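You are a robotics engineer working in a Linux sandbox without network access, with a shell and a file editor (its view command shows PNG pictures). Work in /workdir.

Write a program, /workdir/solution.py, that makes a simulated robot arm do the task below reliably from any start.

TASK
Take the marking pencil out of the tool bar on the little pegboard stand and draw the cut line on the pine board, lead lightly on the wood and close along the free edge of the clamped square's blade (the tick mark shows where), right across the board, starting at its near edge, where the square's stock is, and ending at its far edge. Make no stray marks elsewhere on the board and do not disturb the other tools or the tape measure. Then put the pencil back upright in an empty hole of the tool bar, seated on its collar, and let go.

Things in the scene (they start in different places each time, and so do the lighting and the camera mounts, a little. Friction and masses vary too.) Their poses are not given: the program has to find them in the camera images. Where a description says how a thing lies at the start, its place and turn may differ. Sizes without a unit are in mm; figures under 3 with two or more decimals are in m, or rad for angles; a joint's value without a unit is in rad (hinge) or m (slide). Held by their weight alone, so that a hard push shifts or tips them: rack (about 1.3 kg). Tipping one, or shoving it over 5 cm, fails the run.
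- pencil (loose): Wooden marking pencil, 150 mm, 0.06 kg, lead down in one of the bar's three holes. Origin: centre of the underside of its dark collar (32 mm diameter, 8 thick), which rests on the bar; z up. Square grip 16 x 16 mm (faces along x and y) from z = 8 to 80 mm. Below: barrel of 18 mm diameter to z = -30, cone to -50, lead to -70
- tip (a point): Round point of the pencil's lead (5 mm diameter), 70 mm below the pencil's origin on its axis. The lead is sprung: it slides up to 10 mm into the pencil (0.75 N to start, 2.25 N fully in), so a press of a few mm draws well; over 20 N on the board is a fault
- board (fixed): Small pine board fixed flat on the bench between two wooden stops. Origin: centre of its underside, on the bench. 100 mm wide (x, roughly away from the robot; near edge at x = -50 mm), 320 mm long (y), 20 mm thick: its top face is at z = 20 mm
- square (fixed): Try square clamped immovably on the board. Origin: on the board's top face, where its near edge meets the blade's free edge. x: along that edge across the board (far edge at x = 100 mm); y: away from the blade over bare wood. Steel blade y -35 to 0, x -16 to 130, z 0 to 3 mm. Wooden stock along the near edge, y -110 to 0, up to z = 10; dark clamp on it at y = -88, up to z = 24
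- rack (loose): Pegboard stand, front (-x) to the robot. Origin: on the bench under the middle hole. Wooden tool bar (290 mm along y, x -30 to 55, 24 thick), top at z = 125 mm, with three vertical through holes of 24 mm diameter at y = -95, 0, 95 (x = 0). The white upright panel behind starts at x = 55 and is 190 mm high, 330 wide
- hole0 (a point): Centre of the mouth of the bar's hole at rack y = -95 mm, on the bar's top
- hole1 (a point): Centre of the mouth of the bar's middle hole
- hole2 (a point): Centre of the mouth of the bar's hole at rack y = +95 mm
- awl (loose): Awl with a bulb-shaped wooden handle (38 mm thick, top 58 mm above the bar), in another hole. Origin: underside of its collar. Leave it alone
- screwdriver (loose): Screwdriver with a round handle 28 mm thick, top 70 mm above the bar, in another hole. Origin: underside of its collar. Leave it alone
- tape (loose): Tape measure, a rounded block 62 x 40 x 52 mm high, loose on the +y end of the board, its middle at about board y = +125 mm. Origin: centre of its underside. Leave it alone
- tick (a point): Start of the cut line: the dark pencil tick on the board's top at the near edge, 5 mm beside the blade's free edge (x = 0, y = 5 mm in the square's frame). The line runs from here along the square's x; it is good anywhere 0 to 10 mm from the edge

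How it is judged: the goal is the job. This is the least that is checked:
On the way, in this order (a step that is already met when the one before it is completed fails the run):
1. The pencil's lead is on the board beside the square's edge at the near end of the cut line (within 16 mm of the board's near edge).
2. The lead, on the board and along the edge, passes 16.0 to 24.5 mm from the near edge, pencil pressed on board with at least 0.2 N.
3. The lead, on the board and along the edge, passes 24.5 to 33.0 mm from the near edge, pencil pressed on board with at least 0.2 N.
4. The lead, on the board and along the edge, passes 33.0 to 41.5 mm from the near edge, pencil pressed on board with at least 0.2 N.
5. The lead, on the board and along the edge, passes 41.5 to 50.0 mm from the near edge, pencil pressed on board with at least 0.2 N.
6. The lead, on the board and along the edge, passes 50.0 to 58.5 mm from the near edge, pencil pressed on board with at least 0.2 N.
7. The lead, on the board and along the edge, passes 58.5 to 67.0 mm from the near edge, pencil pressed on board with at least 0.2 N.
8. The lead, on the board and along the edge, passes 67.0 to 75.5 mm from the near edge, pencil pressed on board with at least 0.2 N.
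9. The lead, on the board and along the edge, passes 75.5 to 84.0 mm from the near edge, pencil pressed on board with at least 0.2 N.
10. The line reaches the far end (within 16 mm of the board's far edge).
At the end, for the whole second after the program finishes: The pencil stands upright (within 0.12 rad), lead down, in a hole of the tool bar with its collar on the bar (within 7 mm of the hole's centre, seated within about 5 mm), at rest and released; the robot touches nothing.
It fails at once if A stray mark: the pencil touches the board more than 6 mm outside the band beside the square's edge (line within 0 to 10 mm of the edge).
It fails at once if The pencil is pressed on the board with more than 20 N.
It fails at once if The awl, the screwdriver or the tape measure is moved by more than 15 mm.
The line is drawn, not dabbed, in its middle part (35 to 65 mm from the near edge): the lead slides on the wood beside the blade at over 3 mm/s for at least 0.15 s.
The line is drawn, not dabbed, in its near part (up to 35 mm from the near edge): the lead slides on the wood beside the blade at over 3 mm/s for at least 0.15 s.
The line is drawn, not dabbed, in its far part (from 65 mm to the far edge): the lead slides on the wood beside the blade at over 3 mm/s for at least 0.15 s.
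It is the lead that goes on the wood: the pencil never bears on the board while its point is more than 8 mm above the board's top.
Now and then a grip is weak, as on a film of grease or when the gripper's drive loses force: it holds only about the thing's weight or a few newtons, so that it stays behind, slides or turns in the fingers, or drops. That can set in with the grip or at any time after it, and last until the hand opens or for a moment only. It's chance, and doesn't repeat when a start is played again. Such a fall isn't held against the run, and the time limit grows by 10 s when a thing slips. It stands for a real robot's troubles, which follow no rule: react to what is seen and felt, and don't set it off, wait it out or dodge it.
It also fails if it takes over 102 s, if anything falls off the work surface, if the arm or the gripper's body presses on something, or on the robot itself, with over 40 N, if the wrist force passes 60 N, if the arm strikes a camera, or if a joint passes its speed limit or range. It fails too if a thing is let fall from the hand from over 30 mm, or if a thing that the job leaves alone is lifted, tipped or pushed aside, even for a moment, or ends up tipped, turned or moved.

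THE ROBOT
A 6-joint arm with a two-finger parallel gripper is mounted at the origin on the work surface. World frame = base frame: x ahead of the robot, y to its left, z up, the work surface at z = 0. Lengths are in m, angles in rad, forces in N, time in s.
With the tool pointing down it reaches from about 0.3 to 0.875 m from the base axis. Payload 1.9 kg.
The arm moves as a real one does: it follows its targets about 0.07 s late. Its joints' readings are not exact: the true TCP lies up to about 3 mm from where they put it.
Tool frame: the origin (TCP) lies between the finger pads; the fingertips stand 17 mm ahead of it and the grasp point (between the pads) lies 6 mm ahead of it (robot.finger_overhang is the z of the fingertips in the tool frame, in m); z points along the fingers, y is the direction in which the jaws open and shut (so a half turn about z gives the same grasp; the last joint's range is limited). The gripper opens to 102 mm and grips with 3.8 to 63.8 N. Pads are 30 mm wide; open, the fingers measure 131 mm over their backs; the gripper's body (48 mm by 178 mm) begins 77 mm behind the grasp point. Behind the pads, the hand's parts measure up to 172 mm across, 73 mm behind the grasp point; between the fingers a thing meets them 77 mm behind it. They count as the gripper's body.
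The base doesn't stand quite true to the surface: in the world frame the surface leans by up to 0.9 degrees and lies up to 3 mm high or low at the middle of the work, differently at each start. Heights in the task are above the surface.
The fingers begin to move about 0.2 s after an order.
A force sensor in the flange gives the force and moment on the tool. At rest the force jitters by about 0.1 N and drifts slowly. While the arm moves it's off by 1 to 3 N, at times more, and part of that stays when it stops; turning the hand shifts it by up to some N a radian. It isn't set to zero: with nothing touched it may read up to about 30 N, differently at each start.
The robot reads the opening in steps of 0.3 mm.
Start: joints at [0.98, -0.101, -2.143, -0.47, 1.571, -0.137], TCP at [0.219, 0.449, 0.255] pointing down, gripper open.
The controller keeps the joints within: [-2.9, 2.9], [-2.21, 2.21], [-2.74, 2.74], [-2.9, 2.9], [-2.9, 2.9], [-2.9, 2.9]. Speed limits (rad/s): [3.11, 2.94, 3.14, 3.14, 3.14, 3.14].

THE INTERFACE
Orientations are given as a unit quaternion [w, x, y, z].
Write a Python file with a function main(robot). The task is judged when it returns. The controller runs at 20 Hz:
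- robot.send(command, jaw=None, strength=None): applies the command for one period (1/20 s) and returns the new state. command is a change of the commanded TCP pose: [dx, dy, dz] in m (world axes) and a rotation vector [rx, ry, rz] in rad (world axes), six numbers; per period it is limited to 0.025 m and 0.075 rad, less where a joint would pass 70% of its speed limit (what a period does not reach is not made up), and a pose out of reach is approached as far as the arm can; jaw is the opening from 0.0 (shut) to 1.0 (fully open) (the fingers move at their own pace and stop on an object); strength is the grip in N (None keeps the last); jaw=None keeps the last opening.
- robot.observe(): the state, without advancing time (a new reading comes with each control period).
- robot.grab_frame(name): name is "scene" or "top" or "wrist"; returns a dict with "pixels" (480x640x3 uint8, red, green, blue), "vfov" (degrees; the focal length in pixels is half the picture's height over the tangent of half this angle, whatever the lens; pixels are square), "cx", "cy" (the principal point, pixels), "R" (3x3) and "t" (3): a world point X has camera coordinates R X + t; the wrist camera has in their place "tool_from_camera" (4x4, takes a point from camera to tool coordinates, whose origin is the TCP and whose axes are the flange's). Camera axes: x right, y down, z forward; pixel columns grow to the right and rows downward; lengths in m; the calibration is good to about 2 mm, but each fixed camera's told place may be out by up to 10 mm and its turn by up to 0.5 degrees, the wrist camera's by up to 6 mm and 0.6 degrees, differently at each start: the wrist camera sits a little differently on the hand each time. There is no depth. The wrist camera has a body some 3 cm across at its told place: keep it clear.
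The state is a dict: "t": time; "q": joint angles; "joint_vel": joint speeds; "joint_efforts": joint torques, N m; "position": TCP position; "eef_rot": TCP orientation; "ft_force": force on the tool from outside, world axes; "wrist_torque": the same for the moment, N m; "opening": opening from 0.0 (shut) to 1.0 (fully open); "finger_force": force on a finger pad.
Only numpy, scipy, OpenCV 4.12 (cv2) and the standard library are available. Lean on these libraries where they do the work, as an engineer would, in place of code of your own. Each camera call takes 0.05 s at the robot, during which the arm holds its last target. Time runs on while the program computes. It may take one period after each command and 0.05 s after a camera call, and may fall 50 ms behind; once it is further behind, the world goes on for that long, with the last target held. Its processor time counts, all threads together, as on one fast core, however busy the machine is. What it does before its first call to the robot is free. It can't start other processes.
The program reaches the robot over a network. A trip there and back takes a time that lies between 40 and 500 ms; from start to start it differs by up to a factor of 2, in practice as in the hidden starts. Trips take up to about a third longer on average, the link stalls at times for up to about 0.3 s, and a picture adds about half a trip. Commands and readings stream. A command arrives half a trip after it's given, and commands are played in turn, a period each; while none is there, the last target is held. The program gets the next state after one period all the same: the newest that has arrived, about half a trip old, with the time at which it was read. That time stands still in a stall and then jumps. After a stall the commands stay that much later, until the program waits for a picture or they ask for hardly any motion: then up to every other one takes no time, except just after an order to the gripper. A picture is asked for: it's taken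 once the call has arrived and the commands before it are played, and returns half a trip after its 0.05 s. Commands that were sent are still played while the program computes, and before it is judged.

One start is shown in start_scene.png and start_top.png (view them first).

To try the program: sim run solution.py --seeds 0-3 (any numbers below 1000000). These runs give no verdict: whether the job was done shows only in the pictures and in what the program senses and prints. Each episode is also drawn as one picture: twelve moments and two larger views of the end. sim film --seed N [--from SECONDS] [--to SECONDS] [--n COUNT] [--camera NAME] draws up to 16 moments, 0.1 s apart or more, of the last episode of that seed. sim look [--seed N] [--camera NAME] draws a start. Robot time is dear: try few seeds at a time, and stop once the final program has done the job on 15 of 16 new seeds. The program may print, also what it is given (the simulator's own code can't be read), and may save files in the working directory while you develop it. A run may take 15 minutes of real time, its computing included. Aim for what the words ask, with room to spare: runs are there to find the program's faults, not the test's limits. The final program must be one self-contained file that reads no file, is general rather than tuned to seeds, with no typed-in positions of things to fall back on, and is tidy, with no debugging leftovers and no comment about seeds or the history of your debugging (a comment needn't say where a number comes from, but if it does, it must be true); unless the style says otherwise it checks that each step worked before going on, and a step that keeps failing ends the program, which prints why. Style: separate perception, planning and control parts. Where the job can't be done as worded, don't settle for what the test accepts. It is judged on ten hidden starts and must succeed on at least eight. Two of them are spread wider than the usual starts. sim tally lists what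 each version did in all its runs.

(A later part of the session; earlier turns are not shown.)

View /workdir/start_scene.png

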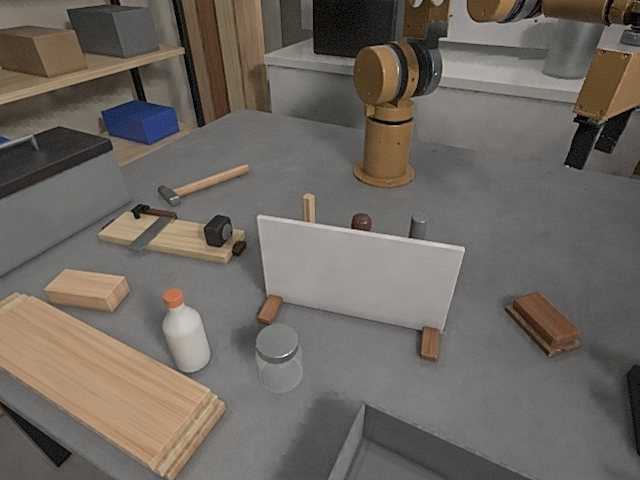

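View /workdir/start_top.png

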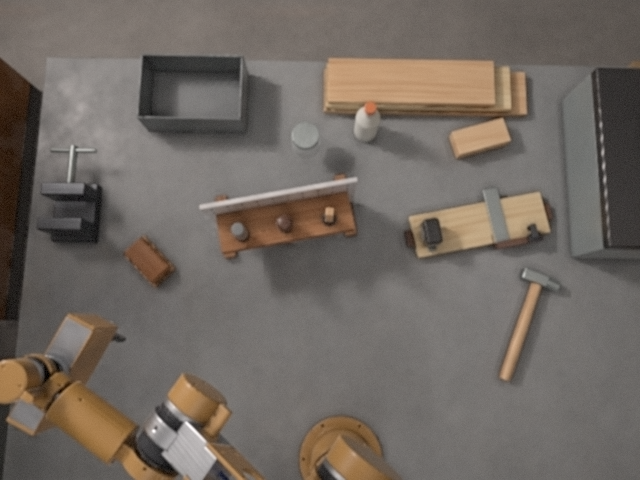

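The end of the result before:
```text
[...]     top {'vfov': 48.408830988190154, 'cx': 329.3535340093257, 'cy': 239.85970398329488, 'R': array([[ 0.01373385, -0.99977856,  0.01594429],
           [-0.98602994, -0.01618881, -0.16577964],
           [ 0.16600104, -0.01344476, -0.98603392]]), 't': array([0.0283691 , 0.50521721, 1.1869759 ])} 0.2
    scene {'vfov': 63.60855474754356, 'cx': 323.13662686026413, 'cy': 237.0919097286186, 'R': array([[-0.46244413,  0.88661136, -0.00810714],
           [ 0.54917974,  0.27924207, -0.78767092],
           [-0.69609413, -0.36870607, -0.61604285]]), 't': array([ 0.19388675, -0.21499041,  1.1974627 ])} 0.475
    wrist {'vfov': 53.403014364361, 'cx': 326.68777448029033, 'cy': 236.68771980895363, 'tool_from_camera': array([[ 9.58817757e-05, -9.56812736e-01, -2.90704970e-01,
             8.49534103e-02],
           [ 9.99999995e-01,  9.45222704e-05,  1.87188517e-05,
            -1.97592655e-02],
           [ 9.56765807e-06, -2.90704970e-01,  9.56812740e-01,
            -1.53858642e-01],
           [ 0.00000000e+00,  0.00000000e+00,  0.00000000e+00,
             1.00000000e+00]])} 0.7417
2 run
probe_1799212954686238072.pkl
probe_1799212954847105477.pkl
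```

```bash
cd /workdir; cat > coarse.py <<'E'
import numpy as np, cv2
from scipy.spatial.transform import Rotation as Rot
class View:
    def __init__(s,f,state=None):
        s.img=f['pixels']; s.f=240/np.tan(np.radians(f['vfov'])/2); s.c=np.array([f['cx'],f['cy']])
        s.R=np.array(f['R']); s.t=np.array(f['t'])
    def project(s,X):
        c=X@s.R.T+s.t
        return c[...,:2]/c[...,2:]*s.f+s.c
CELL=0.004
def ortho(v,z,x0=0.15,x1=0.95,y0=-0.75,y1=0.75):
    xs=np.arange(x0,x1,CELL); ys=np.arange(y0,y1,CELL)
    X,Y=np.meshgrid(xs,ys,indexing='ij')
    uv=v.project(np.dstack([X,Y,np.full_like(X,z)])).astype(np.float32)
    return cv2.remap(v.img,uv[...,0],uv[...,1],cv2.INTER_LINEAR,borderMode=cv2.BORDER_REPLICATE).astype(np.float32),xs,ys
def search(maps,xs,ys,boxes,half=0.22):
    g=np.arange(-half,half+1e-6,CELL); X,Y=np.meshgrid(g,g,indexing='ij'); best=(-9,)
    for a in np.radians(np.arange(-60,61,3)):
        u=X*np.cos(a)+Y*np.sin(a); w=-X*np.sin(a)+Y*np.cos(a); sc=0
        for m,bs in zip(maps,boxes):
            k=np.zeros(X.shape,np.float32)
            for (xa,xb,ya,yb,wt) in bs:
                ins=(u>xa)&(u<xb)&(w>ya)&(w<yb); k+=ins*np.float32(wt/ins.sum())
            sc=sc+cv2.filter2D(m,-1,k,borderType=cv2.BORDER_CONSTANT)
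        i,j=np.unravel_index(sc.argmax(),sc.shape)
        if sc[i,j]>best[0]: best=(sc[i,j],xs[i],ys[j],a)
    return best
def chroma(im):
    im=im/np.median(im.reshape(-1,3),0); s=im.sum(2)+0.15
    return (im[...,0]-im[...,1])/s,(im[...,1]-im[...,2])/s,s/3
def find(v):
    im,xs,ys=ortho(v,0.125); r,y,l=chroma(im)
    red=np.clip((r-0.7*y)/0.06,0,1)*np.clip(r/0.08,0,1)
    white=np.clip((l-1.1)/0.3,0,1)*np.clip(1-(r+y)/0.12,0,1)
    rack=search([red,white],xs,ys,[[(-.03,.05,-.145,.145,1),(-.06,-.036,-.145,.145,-.4),(-.03,.05,.15,.175,-.2),(-.03,.05,-.175,-.15,-.2)],[(.055,.085,-.165,.165,.4)]])
    im,xs,ys=ortho(v,0.02); r,y,l=chroma(im)
    pine=np.clip(y/0.05,0,1)*np.clip((l-0.7)/0.3,0,1)*np.clip((1.8*y-r)/0.03,0,1)
    board=search([pine],xs,ys,[[(-.05,.05,-.16,.16,1),(-.075,-.054,-.16,.16,-.5),(.054,.075,-.16,.16,-.5),(-.05,.05,.164,.19,-.3),(-.05,.05,-.19,-.164,-.3)]])
    return rack,board,red,pine
if __name__=='__main__':
    import pickle,glob,time
    f=pickle.load(open(sorted(glob.glob('data/probe*'))[0],'rb'))['top']; rows=[]
    for i in range(1,13):
        f['pixels']=cv2.imread(f'pics/look_{i}.png')[...,::-1].copy(); v=View(f)
        t=time.process_time(); rack,board,red,pine=find(v); print(i,np.round(rack,3),np.round(board,3),time.process_time()-t)
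        rows.append(np.dstack([0*red,pine,red])[::-1,::-1]*255)
    cv2.imwrite('m1.png',np.vstack([np.hstack(rows[i:i+4]) for i in (0,4,8)]))
E
python3 coarse.py
```

View /workdir/m1.png

```text
1 [ 0.893  0.546  0.25  -0.157] [ 0.756  0.574 -0.134  0.   ] 0.4078387130000001
2 [ 0.944  0.514  0.214 -0.052] [ 0.708  0.646 -0.206 -0.209] 0.398340645
3 [0.884 0.578 0.13  0.157] [ 0.681  0.59  -0.322 -0.157] 0.38555079400000025
4 [ 1.008  0.566  0.134 -0.105] [ 0.679  0.618 -0.318 -0.105] 0.3883356570000003
5 [ 0.812  0.534  0.314 -0.052] [ 0.674  0.602 -0.286 -0.157] 0.4119688680000002
6 [0.973 0.478 0.23  0.262] [ 0.557  0.606 -0.146 -0.052] 0.41751868199999986
7 [ 0.854  0.494  0.206 -0.524] [ 0.66   0.614 -0.298  0.157] 0.40040596799999983
8 [0.905 0.546 0.298 0.471] [ 0.719  0.47  -0.102 -0.052] 0.41877345199999993
9 [0.858 0.49  0.202 0.419] [ 0.712  0.682 -0.134  0.209] 0.41866793199999996
10 [ 0.995  0.522  0.138 -0.471] [ 0.714  0.638 -0.278  0.157] 0.398854987
11 [ 1.085  0.502  0.118 -0.157] [ 0.662  0.486 -0.318 -0.105] 0.4087669640000007
12 [0.975 0.598 0.13  0.   ] [ 0.701  0.454 -0.21  -0.157] 0.414410159
[ WARN:0@5.350] global loadsave.cpp:1063 imwrite_ Unsupported depth image for selected encoder is fallbacked to CV_8U.
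```

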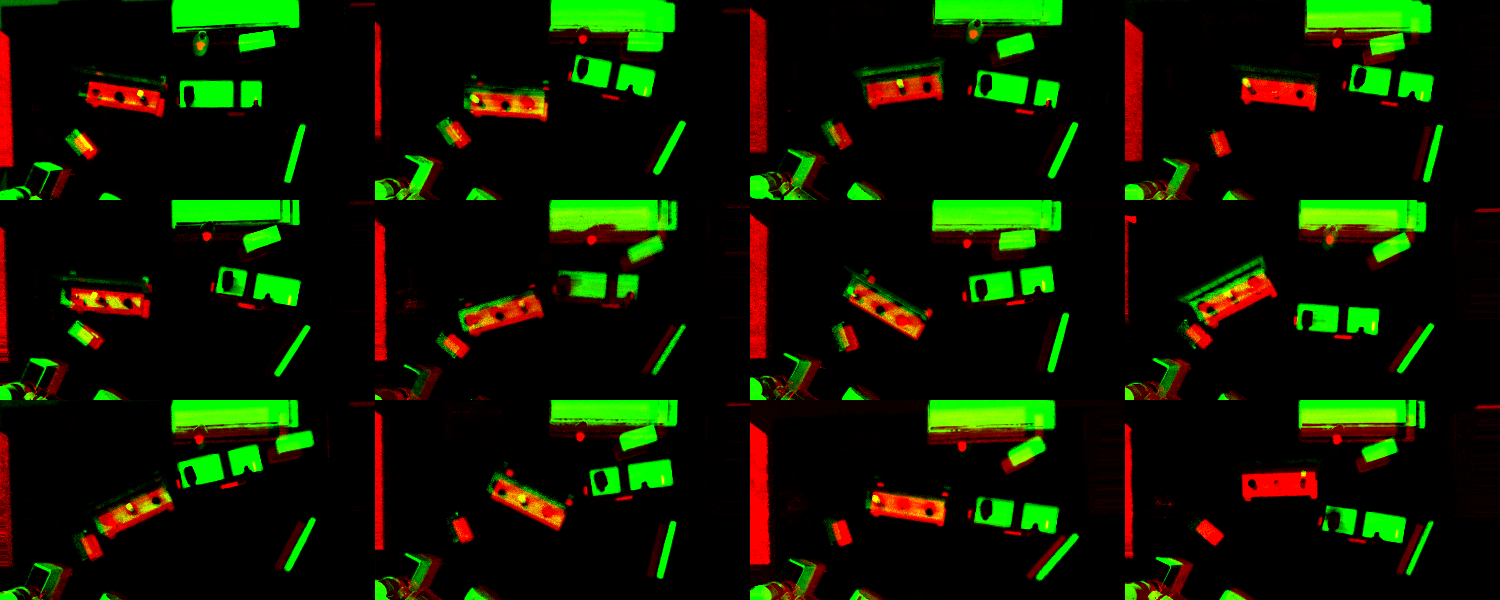

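```bash
cd /workdir; (sed '/^if __name__/,$d' coarse.py; cat <<'E'
import pickle,time
def down(yaw): return Rot.from_euler('z',yaw)*Rot.from_euler('x',np.pi)
def main(robot):
    log=[];frames=[]
    s=robot.observe(); p=s['position'].copy(); R=Rot.from_quat(s['eef_rot'],scalar_first=True)
    def grab(n,tag):
        f=robot.grab_frame(n); frames.append((tag,n,f,robot.observe())); return f
    def move(p1,R1):
        nonlocal p,R
        d=np.array(p1)-p; w=(R1*R.inv()).as_rotvec()
        n=int(max(np.linalg.norm(d)/0.018,np.linalg.norm(w)/0.065,6)*1.5)+1
        u=np.linspace(0,1,n+1); u=np.diff(3*u*u-2*u**3)
        for k in u:
            s=robot.send(np.r_[d*k,w*k]); log.append((s,p.copy()))
        p=np.array(p1);R=R1
        for k in range(6): log.append((robot.send(np.zeros(6)),p.copy()))
    rack,board,_,_=find(View(grab('top','top'))); grab('scene','scene'); grab('wrist','start')
    print(rack,board)
    move(p+[0,0,0.05],R)
    def look(c,z,yaw,tag,off=0.025):
        move([c[0]-off*np.cos(yaw),c[1]-off*np.sin(yaw),z],down(yaw)); grab('wrist',tag)
        s=robot.observe(); print(tag,round(s['t'],2),np.round((s['position']-p)*1e3,2),np.round((Rot.from_quat(s['eef_rot'],scalar_first=True)*R.inv()).as_rotvec()*1e3,2),s['q'].round(2),s['ft_force'].round(2))
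    for a in (1.57,0,-1.57): look(rack[1:3],0.29,rack[3]+a,'rack')
    look(board[1:3],0.29,board[3]-1.57,'board')
    for a in (-1.57,0,1.57): look(board[1:3],0.18,board[3]+a,'board')
    pickle.dump((rack,board,frames,log),open('data/g_%d.pkl'%time.time_ns(),'wb'))
E
) > probe2.py; sim run probe2.py --seeds 5-6; python3 -c "
import pickle,glob,cv2,numpy as np
for k,fn in enumerate(sorted(glob.glob('data/g_*'))):
    fr=pickle.load(open(fn,'rb'))[2]
    im=[f[2]['pixels'][...,::-1] for f in fr[3:]]; im.pop(3)
    cv2.imwrite(f'm{k+1}.png',np.vstack([np.hstack(im[:3]),np.hstack(im[3:])]))
"
```

View /workdir/m1.png

View /workdir/m2.png

```text
seed 5: ran (18.92 s, 0.44 s of it while the program computed)
  peaks (forces smoothed over 0.04 s; joint_speed as a share of its limit): {'wrist_N': 2.28, 'joint_speed': 0.42}
  printed:
    (np.float32(0.84732765), np.float64(0.5220000000000004), np.float64(0.30600000000000094), np.float64(-0.10471975511965978)) (np.float32(0.6885512), np.float64(0.5700000000000004), np.float64(-0.2819999999999996), np.float64(-0.20943951023931956))
    rack 3.94 [-0.21  0.31  0.68] [ 1.16 -0.63  0.47] [ 0.38  0.11 -1.82 -0.36  1.57 -1.09] [  0.53 -11.72  -2.45]
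    rack 6.33 [0.04 0.38 0.65] [ 0.1  -1.44  0.39] [ 0.44  0.1  -1.84 -0.37  1.57  0.54] [  6.76 -11.37  -1.86]
    rack 8.71 [0.13 0.04 0.43] [-1.05 -0.14 -0.14] [ 0.45  0.19 -1.73 -0.35  1.57  2.13] [  5.98 -17.22  -1.92]
    board 11.75 [-0.05  0.14  0.11] [-0.64  0.66 -0.09] [-0.53  0.22 -1.7  -0.34  1.57  1.25] [  5.06 -16.52  -2.43]
    board 12.78 [ 0.71 -0.14  2.85] [-3.04 -3.19  0.19] [-0.53  0.37 -1.85 -0.65  1.57  1.25] [  5.   -17.65  -1.76]
    board 15.18 [0.16 0.2  0.31] [-0.44 -0.85  0.23] [-0.58  0.33 -1.91 -0.67  1.57 -0.37] [  6.43 -11.88  -1.08]
    board 17.57 [0.06 0.1  0.43] [ 0.8  -0.6  -0.02] [-0.6   0.4  -1.8  -0.63  1.57 -1.96] [ 0.97 -9.91 -2.54]
seed 6: ran (17.61 s, 0.47 s of it while the program computed)
  peaks (forces smoothed over 0.04 s; joint_speed as a share of its limit): {'wrist_N': 2.3, 'joint_speed': 0.45}
  printed:
    (np.float32(0.9800117), np.float64(0.4780000000000003), np.float64(0.22200000000000086), np.float64(0.2617993877991494)) (np.float32(0.58497775), np.float64(0.6020000000000004), np.float64(-0.14599999999999946), np.float64(-0.05235987755982989))
    rack 3.81 [-0.24  0.3   0.25] [0.88 0.48 0.49] [ 0.26 -0.08 -2.02 -0.37  1.57 -1.58] [-9.09 11.31  0.93]
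    rack 6.14 [0.17 0.37 0.76] [ 0.58 -1.96  0.37] [ 0.31 -0.14 -2.07 -0.36  1.57  0.05] [-0.9   8.65  1.23]
    rack 8.47 [-0.04  0.02  0.15] [-1.21  0.41 -0.18] [ 0.35 -0.05 -1.99 -0.37  1.57  1.66] [-5.54  0.75  1.21]
    board 10.61 [0.02 0.37 0.62] [-1.36 -0.23  0.4 ] [-0.31  0.18 -1.75 -0.35  1.57  1.31] [-7.21  0.78  1.25]
    board 11.59 [0.79 0.15 2.91] [-2.41 -3.87  0.41] [-0.31  0.33 -1.9  -0.66  1.57  1.31] [-6.76  0.83  1.26]
    board 13.93 [0.17 0.23 0.31] [-0.18 -0.98  0.25] [-0.36  0.29 -1.96 -0.68  1.57 -0.31] [-1.04  5.56  1.35]
    board 16.27 [0.07 0.09 0.43] [ 0.91 -0.51 -0.02] [-0.39  0.36 -1.87 -0.65  1.57 -1.9 ] [-6.64 12.16  0.95]
seed 5 drawn, picture: /workdir/pics/film_4_5.png
seed 6 drawn, picture: /workdir/pics/film_4_6.png
2 run
```

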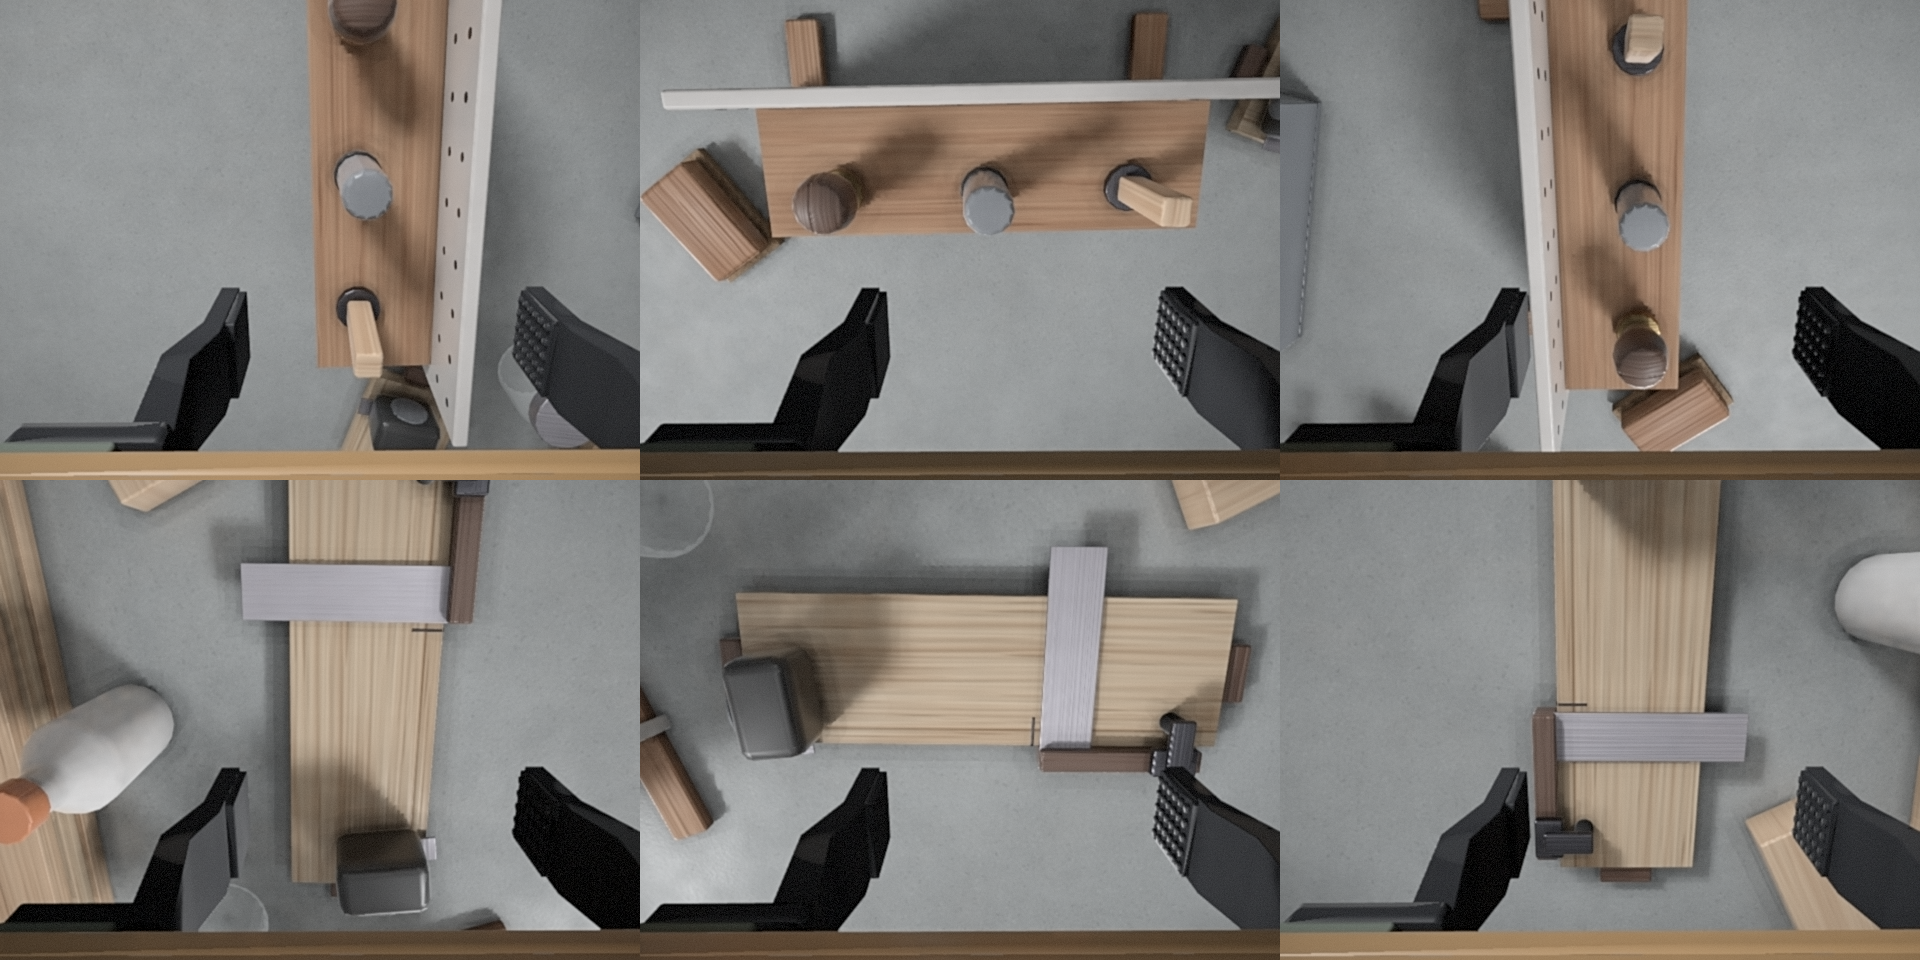

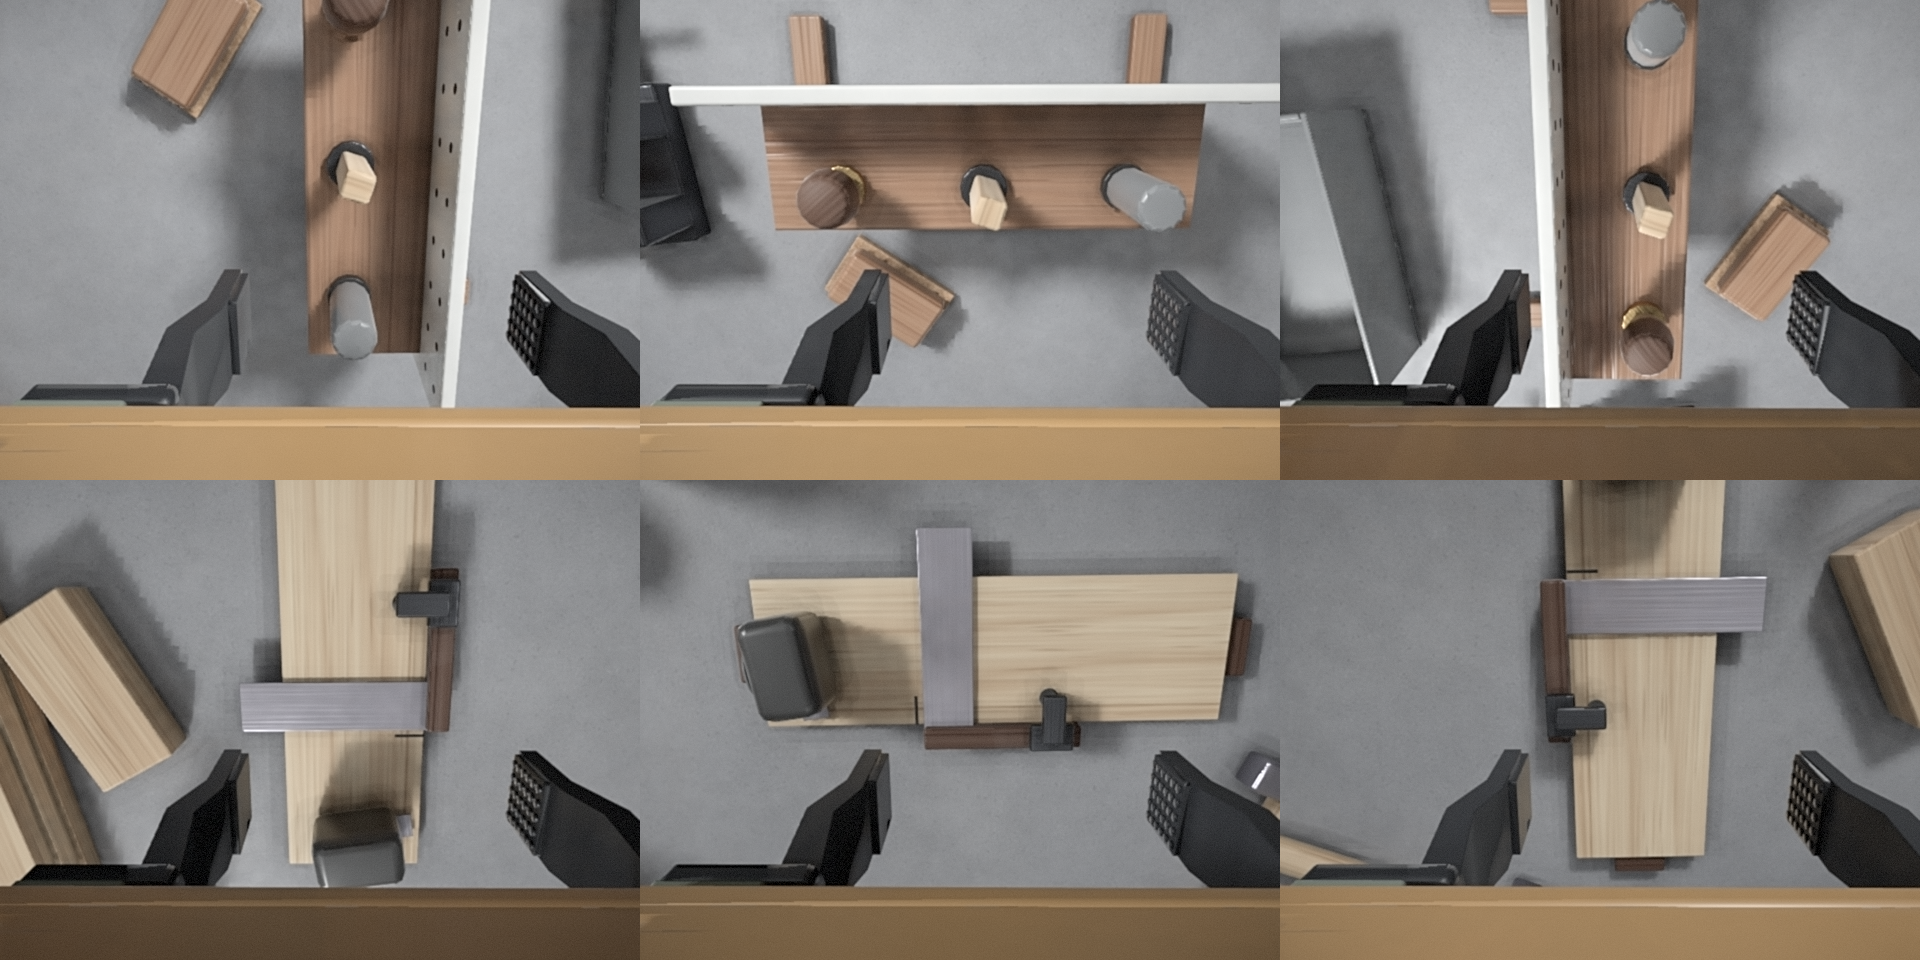

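```bash
cd /workdir; cat > kin.py <<'E'
import pickle,glob,numpy as np
from scipy.spatial.transform import Rotation as Rot
from scipy.optimize import least_squares
np.set_printoptions(suppress=True,linewidth=170,precision=4)
L=[]
for fn in sorted(glob.glob('data/g_*')):
    r,b,fr,log=pickle.load(open(fn,'rb')); L+=log
    print([ (f[0],round(f[3]['t'],3)) for f in fr], fr[3][2].keys())
    for s,p in log:
        if 10.5<s['t']<13.3: print(round(s['t'],3),s['position']*1e3,s['ft_force'].round(2),np.abs(s['joint_vel']).max().round(3))
    for f in fr[6:8]: print('F',f[3]['t'],f[3]['position']*1e3)
q=np.array([s['q'] for s,_ in L]); P=np.array([s['position'] for s,_ in L]); R=Rot.from_quat([s['eef_rot'] for s,_ in L],scalar_first=True)
def fk(q,x):
    d1,a2,a3,d4,d5,d6=x[:6]
    E=lambda a,v: Rot.from_euler(a,v)
    R1=E('z',q[:,0]); R2=R1*E('y',q[:,1]); R3=R2*E('y',-q[:,2]); R4=R3*E('y',q[:,3])
    R5=R4*E('z',q[:,4]); 
    return R1.apply([0,d4,d1])+R2.apply([0,0,a2])+R3.apply([0,0,a3])+R4.apply([0,0,d5])+d6*R.apply([0,0,1]),R4
s=least_squares(lambda x:(fk(q,x)[0]-P).ravel(),[.12,.4,.37,.12,.1,.25]); print(s.x,np.abs(s.fun).max(),np.linalg.svd(s.jac)[1])
R4=fk(q,s.x)[1]
for i in (0,100,200): print(q[i],(R4[i].inv()*R[i]).as_matrix())
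E
python3 kin.py
```

View /workdir/pics/film_4_5.png

```text
[('top', 0.133), ('scene', 0.792), ('start', 0.967), ('rack', 3.808), ('rack', 6.142), ('rack', 8.475), ('board', 10.608), ('board', 11.592), ('board', 13.925), ('board', 16.267)] dict_keys(['pixels', 'vfov', 'cx', 'cy', 'tool_from_camera'])
10.658 [ 603.3028 -120.656   290.613 ] [-7.04  0.78  1.57] 0.001
10.708 [ 603.2986 -120.6563  290.6092] [-7.16  0.77  1.42] 0.001
10.758 [ 603.3692 -120.6734  290.5921] [-7.69  0.46  1.55] 0.072
10.808 [ 604.299  -120.9667  289.5288] [-6.72  0.5   2.81] 0.367
10.858 [ 605.2656 -121.2737  284.092 ] [-7.11  0.56  4.97] 0.578
10.908 [ 605.4938 -121.3478  273.1171] [-7.09 -0.17  4.62] 0.729
10.958 [ 604.7602 -121.1155  258.2869] [-7.09  1.06  2.8 ] 0.746
11.008 [ 604.4113 -121.0029  242.3769] [-7.46  1.61  2.57] 0.873
11.058 [ 604.1612 -120.9288  225.665 ] [-7.22  0.77  2.13] 0.86
11.108 [ 603.5495 -120.7378  209.0526] [-7.1   0.83  2.32] 0.757
11.158 [ 602.7044 -120.4704  194.2356] [-5.74  0.67  1.2 ] 0.586
11.208 [ 601.7926 -120.1827  182.8937] [-5.97  0.36 -0.14] 0.342
11.258 [ 601.1362 -119.9758  176.5412] [-6.61  0.94 -0.88] 0.13
11.308 [ 601.5079 -120.092   175.7749] [-6.36  0.75  0.51] 0.062
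11.358 [ 602.4442 -120.3827  177.8915] [-7.18  0.28  1.45] 0.064
11.408 [ 603.3363 -120.6628  180.4747] [-7.14  0.55  1.76] 0.059
11.642 [ 604.0506 -120.8617  182.7045] [-6.72  0.7   1.34] 0.011
11.692 [ 603.9914 -120.8437  182.3448] [-6.31  0.29  1.71] 0.013
11.742 [ 603.9233 -120.8238  181.9394] [-6.61  0.94  1.77] 0.041
11.792 [ 603.8674 -120.8043  181.608 ] [-6.56  0.51  1.62] 0.136
11.842 [ 603.7969 -120.7829  181.4069] [-6.19  0.71  1.39] 0.254
11.892 [ 603.5587 -120.8129  181.1404] [-7.1   0.81  1.51] 0.369
11.942 [ 603.1511 -121.0086  180.7228] [-6.56  0.34  1.53] 0.486
11.992 [ 602.6082 -121.3411  180.2888] [-6.77  0.72  1.65] 0.594
12.042 [ 602.0195 -121.7954  180.0466] [-6.46  1.36  1.76] 0.694
12.092 [ 601.409  -122.3466  179.9919] [-5.82  0.34  1.4 ] 0.789
12.142 [ 600.7581 -122.9501  180.0274] [-5.7   0.84  0.91] 0.875
12.192 [ 600.0373 -123.6334  180.0855] [-5.47  0.98  1.36] 0.952
12.242 [ 599.245  -124.3709  180.1224] [-4.51  0.55  1.45] 1.023
12.292 [ 598.3894 -125.1561  180.1415] [-4.62  0.41  1.83] 1.085
12.342 [ 597.4815 -125.9775  180.1445] [-3.48  0.48  2.44] 1.14
12.392 [ 596.5383 -126.8309  180.1494] [-4.54  1.65  2.11] 1.187
12.442 [ 595.5616 -127.7098  180.1534] [-3.2   1.77  2.05] 1.227
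12.492 [ 594.5514 -128.6285  180.157 ] [-2.68  2.14  1.85] 1.259
12.542 [ 593.5172 -129.5662  180.1603] [-2.66  1.46  2.02] 1.283
12.592 [ 592.4693 -130.5202  180.1691] [-1.91  1.25  1.57] 1.3
12.642 [ 591.4096 -131.4808  180.1743] [-2.37  1.42  1.1 ] 1.311
12.692 [ 590.3463 -132.4477  180.1806] [-3.55  2.62  0.95] 1.31
12.742 [ 589.2848 -133.4115  180.1881] [-2.72  2.85  1.09] 1.306
12.792 [ 588.2311 -134.3675  180.1929] [-3.02  3.05  1.84] 1.29
12.842 [ 587.1926 -135.311   180.1992] [-2.57  4.19  0.65] 1.269
12.892 [ 586.1744 -136.2358  180.2062] [-1.71  4.45  1.86] 1.241
12.942 [ 585.1825 -137.1374  180.2115] [-0.88  4.44  1.45] 1.203
12.992 [ 584.2234 -138.0105  180.218 ] [-1.61  4.67  1.05] 1.156
13.042 [ 583.3039 -138.844   180.2225] [-1.29  3.97 -0.29] 1.104
13.092 [ 582.4284 -139.6433  180.2282] [-0.73  4.63  1.21] 1.045
13.142 [ 581.6066 -140.3877  180.232 ] [-0.18  6.39  1.29] 0.977
13.192 [ 580.8407 -141.086   180.2356] [-0.83  5.85  0.61] 0.901
13.242 [ 580.1417 -141.7226  180.2423] [-0.21  5.49  1.38] 0.818
13.292 [ 579.511  -142.2968  180.248 ] [-0.92  5.27  0.99] 0.729
F 10.6083 [ 603.3092 -120.6601  290.6209]
F 11.5917 [ 604.0812 -120.8788  182.9143]
[('top', 0.167), ('scene', 0.85), ('start', 1.083), ('rack', 3.942), ('rack', 6.325), ('rack', 8.708), ('board', 11.75), ('board', 12.783), ('board', 15.175), ('board', 17.567)] dict_keys(['pixels', 'vfov', 'cx', 'cy', 'tool_from_camera'])
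10.508 [559.475  -87.1507 291.2747] [  4.89 -16.27  -1.95] 0.544
10.558 [ 560.9274 -103.2149  291.3417] [  4.68 -17.25  -1.34] 0.519
10.608 [ 562.3727 -118.8359  291.4448] [  4.91 -16.24  -2.06] 0.496
10.658 [ 563.6652 -133.9083  291.447 ] [  5.63 -16.96  -2.27] 0.467
10.708 [ 564.851  -148.3836  291.3757] [  5.22 -16.72  -1.78] 0.439
10.758 [ 565.9884 -162.2254  291.2994] [  5.85 -15.97  -1.88] 0.412
10.808 [ 567.0717 -175.3845  291.2265] [  6.22 -16.22  -2.74] 0.383
10.858 [ 568.0961 -187.7963  291.1582] [  5.38 -16.75  -2.32] 0.353
10.908 [ 569.0556 -199.4092  291.0884] [  4.17 -17.41  -1.99] 0.323
10.958 [ 569.9424 -210.1676  291.0196] [  5.71 -16.88  -1.72] 0.293
11.008 [ 570.7893 -219.9599  290.9442] [  5.27 -17.36  -1.94] 0.266
11.058 [ 571.6799 -228.6817  290.852 ] [  6.16 -17.29  -1.47] 0.251
11.108 [ 572.5551 -236.2946  290.7131] [  5.73 -16.53  -2.26] 0.224
11.158 [ 573.3273 -242.7783  290.5216] [  6.07 -17.27  -1.94] 0.195
11.208 [ 573.9673 -248.118   290.3281] [  5.99 -17.75  -2.08] 0.159
11.258 [ 574.4656 -252.2928  290.1858] [  5.15 -17.02  -2.02] 0.122
11.308 [ 574.8273 -255.2532  290.1055] [  5.73 -16.61  -2.5 ] 0.083
11.358 [ 575.0517 -256.945   290.0839] [  5.93 -16.95  -2.93] 0.038
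11.408 [ 575.1595 -257.4429  290.1297] [  5.62 -16.51  -2.44] 0.009
11.45 [ 575.1711 -257.4401  290.1635] [  5.36 -16.41  -2.36] 0.003
11.508 [ 575.1719 -257.4354  290.1616] [  5.35 -16.31  -2.53] 0.001
11.8 [ 575.1241 -257.4032  290.1035] [  5.24 -16.58  -2.33] 0.001
11.85 [ 575.1473 -257.4181  290.1504] [  5.29 -16.41  -2.16] 0.002
11.9 [ 575.1771 -257.4387  290.2095] [  5.5  -16.65  -2.27] 0.002
11.95 [ 575.3642 -257.5436  290.1303] [  5.02 -16.34  -2.26] 0.123
12.0 [ 576.2437 -258.0385  288.5774] [  5.61 -16.95   0.45] 0.39
12.05 [ 577.0455 -258.4284  282.3988] [  5.43 -16.76   0.6 ] 0.593
12.1 [ 577.2092 -258.4543  270.7628] [  5.93 -16.54   0.56] 0.746
12.15 [ 576.8859 -258.2283  255.0933] [  5.   -17.51   0.62] 0.838
12.2 [ 576.3337 -257.903   237.4464] [  5.88 -17.17  -0.08] 0.864
12.25 [ 575.7083 -257.5429  219.6682] [  5.73 -17.51  -1.4 ] 0.819
12.3 [ 575.0508 -257.159   203.2681] [  4.4  -16.2   -2.63] 0.701
12.35 [ 574.351  -256.7546  189.583 ] [  5.56 -16.45  -3.01] 0.509
12.4 [ 573.6188 -256.3286  179.9298] [  6.08 -17.86  -3.15] 0.259
12.45 [ 573.3047 -256.1449  175.5915] [  5.75 -17.57  -4.65] 0.086
12.5 [ 573.9293 -256.5007  176.2608] [  5.56 -17.26  -2.67] 0.054
12.55 [ 574.7589 -256.9849  178.7054] [  4.67 -17.56  -2.63] 0.065
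12.833 [ 575.8595 -257.6625  182.6159] [  5.08 -17.49  -1.72] 0.011
12.883 [ 575.8059 -257.63    182.2463] [  4.89 -17.43  -1.76] 0.012
12.933 [ 575.7467 -257.5984  181.8506] [  5.41 -17.49  -2.02] 0.012
12.983 [ 575.6989 -257.5707  181.5179] [  5.23 -17.26  -1.69] 0.064
13.033 [ 575.6669 -257.5513  181.317 ] [  5.35 -17.8   -2.03] 0.169
13.083 [ 575.5383 -257.4743  181.1262] [  5.74 -17.06  -1.9 ] 0.291
13.133 [ 575.2948 -257.3578  180.8017] [  5.19 -17.39  -2.79] 0.405
13.183 [ 574.8733 -257.3607  180.359 ] [  5.71 -17.39  -2.66] 0.518
13.233 [ 574.3107 -257.5457  179.9979] [  5.45 -17.03  -2.39] 0.625
13.283 [ 573.6688 -257.8989  179.8356] [  6.33 -17.12  -2.61] 0.723
F 11.75 [ 575.1236 -257.4051  290.1062]
F 12.7833 [ 575.8923 -257.6811  182.851 ]
[0.287  0.3561 0.3591 0.0683 0.2112 0.223 ] 4.440892098500626e-16 [42.9983 31.726  23.9792  3.7692  2.3238  0.0494]
[ 0.98   -0.1009 -2.1426 -0.4698  1.5708 -0.137 ] [[-0.      0.      1.    ]
 [ 0.1366 -0.9906  0.    ]
 [ 0.9906  0.1366 -0.    ]]
[ 0.3076 -0.14   -2.0705 -0.3612  1.5706  0.0604] [[-0.     -0.0002  1.    ]
 [-0.0603 -0.9982 -0.0002]
 [ 0.9982 -0.0603 -0.    ]]
[-0.3089  0.3324 -1.8981 -0.6606  1.5697  1.2624] [[-0.001  -0.0003  1.    ]
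 [-0.9528 -0.3035 -0.0011]
 [ 0.3035 -0.9528  0.    ]]
```

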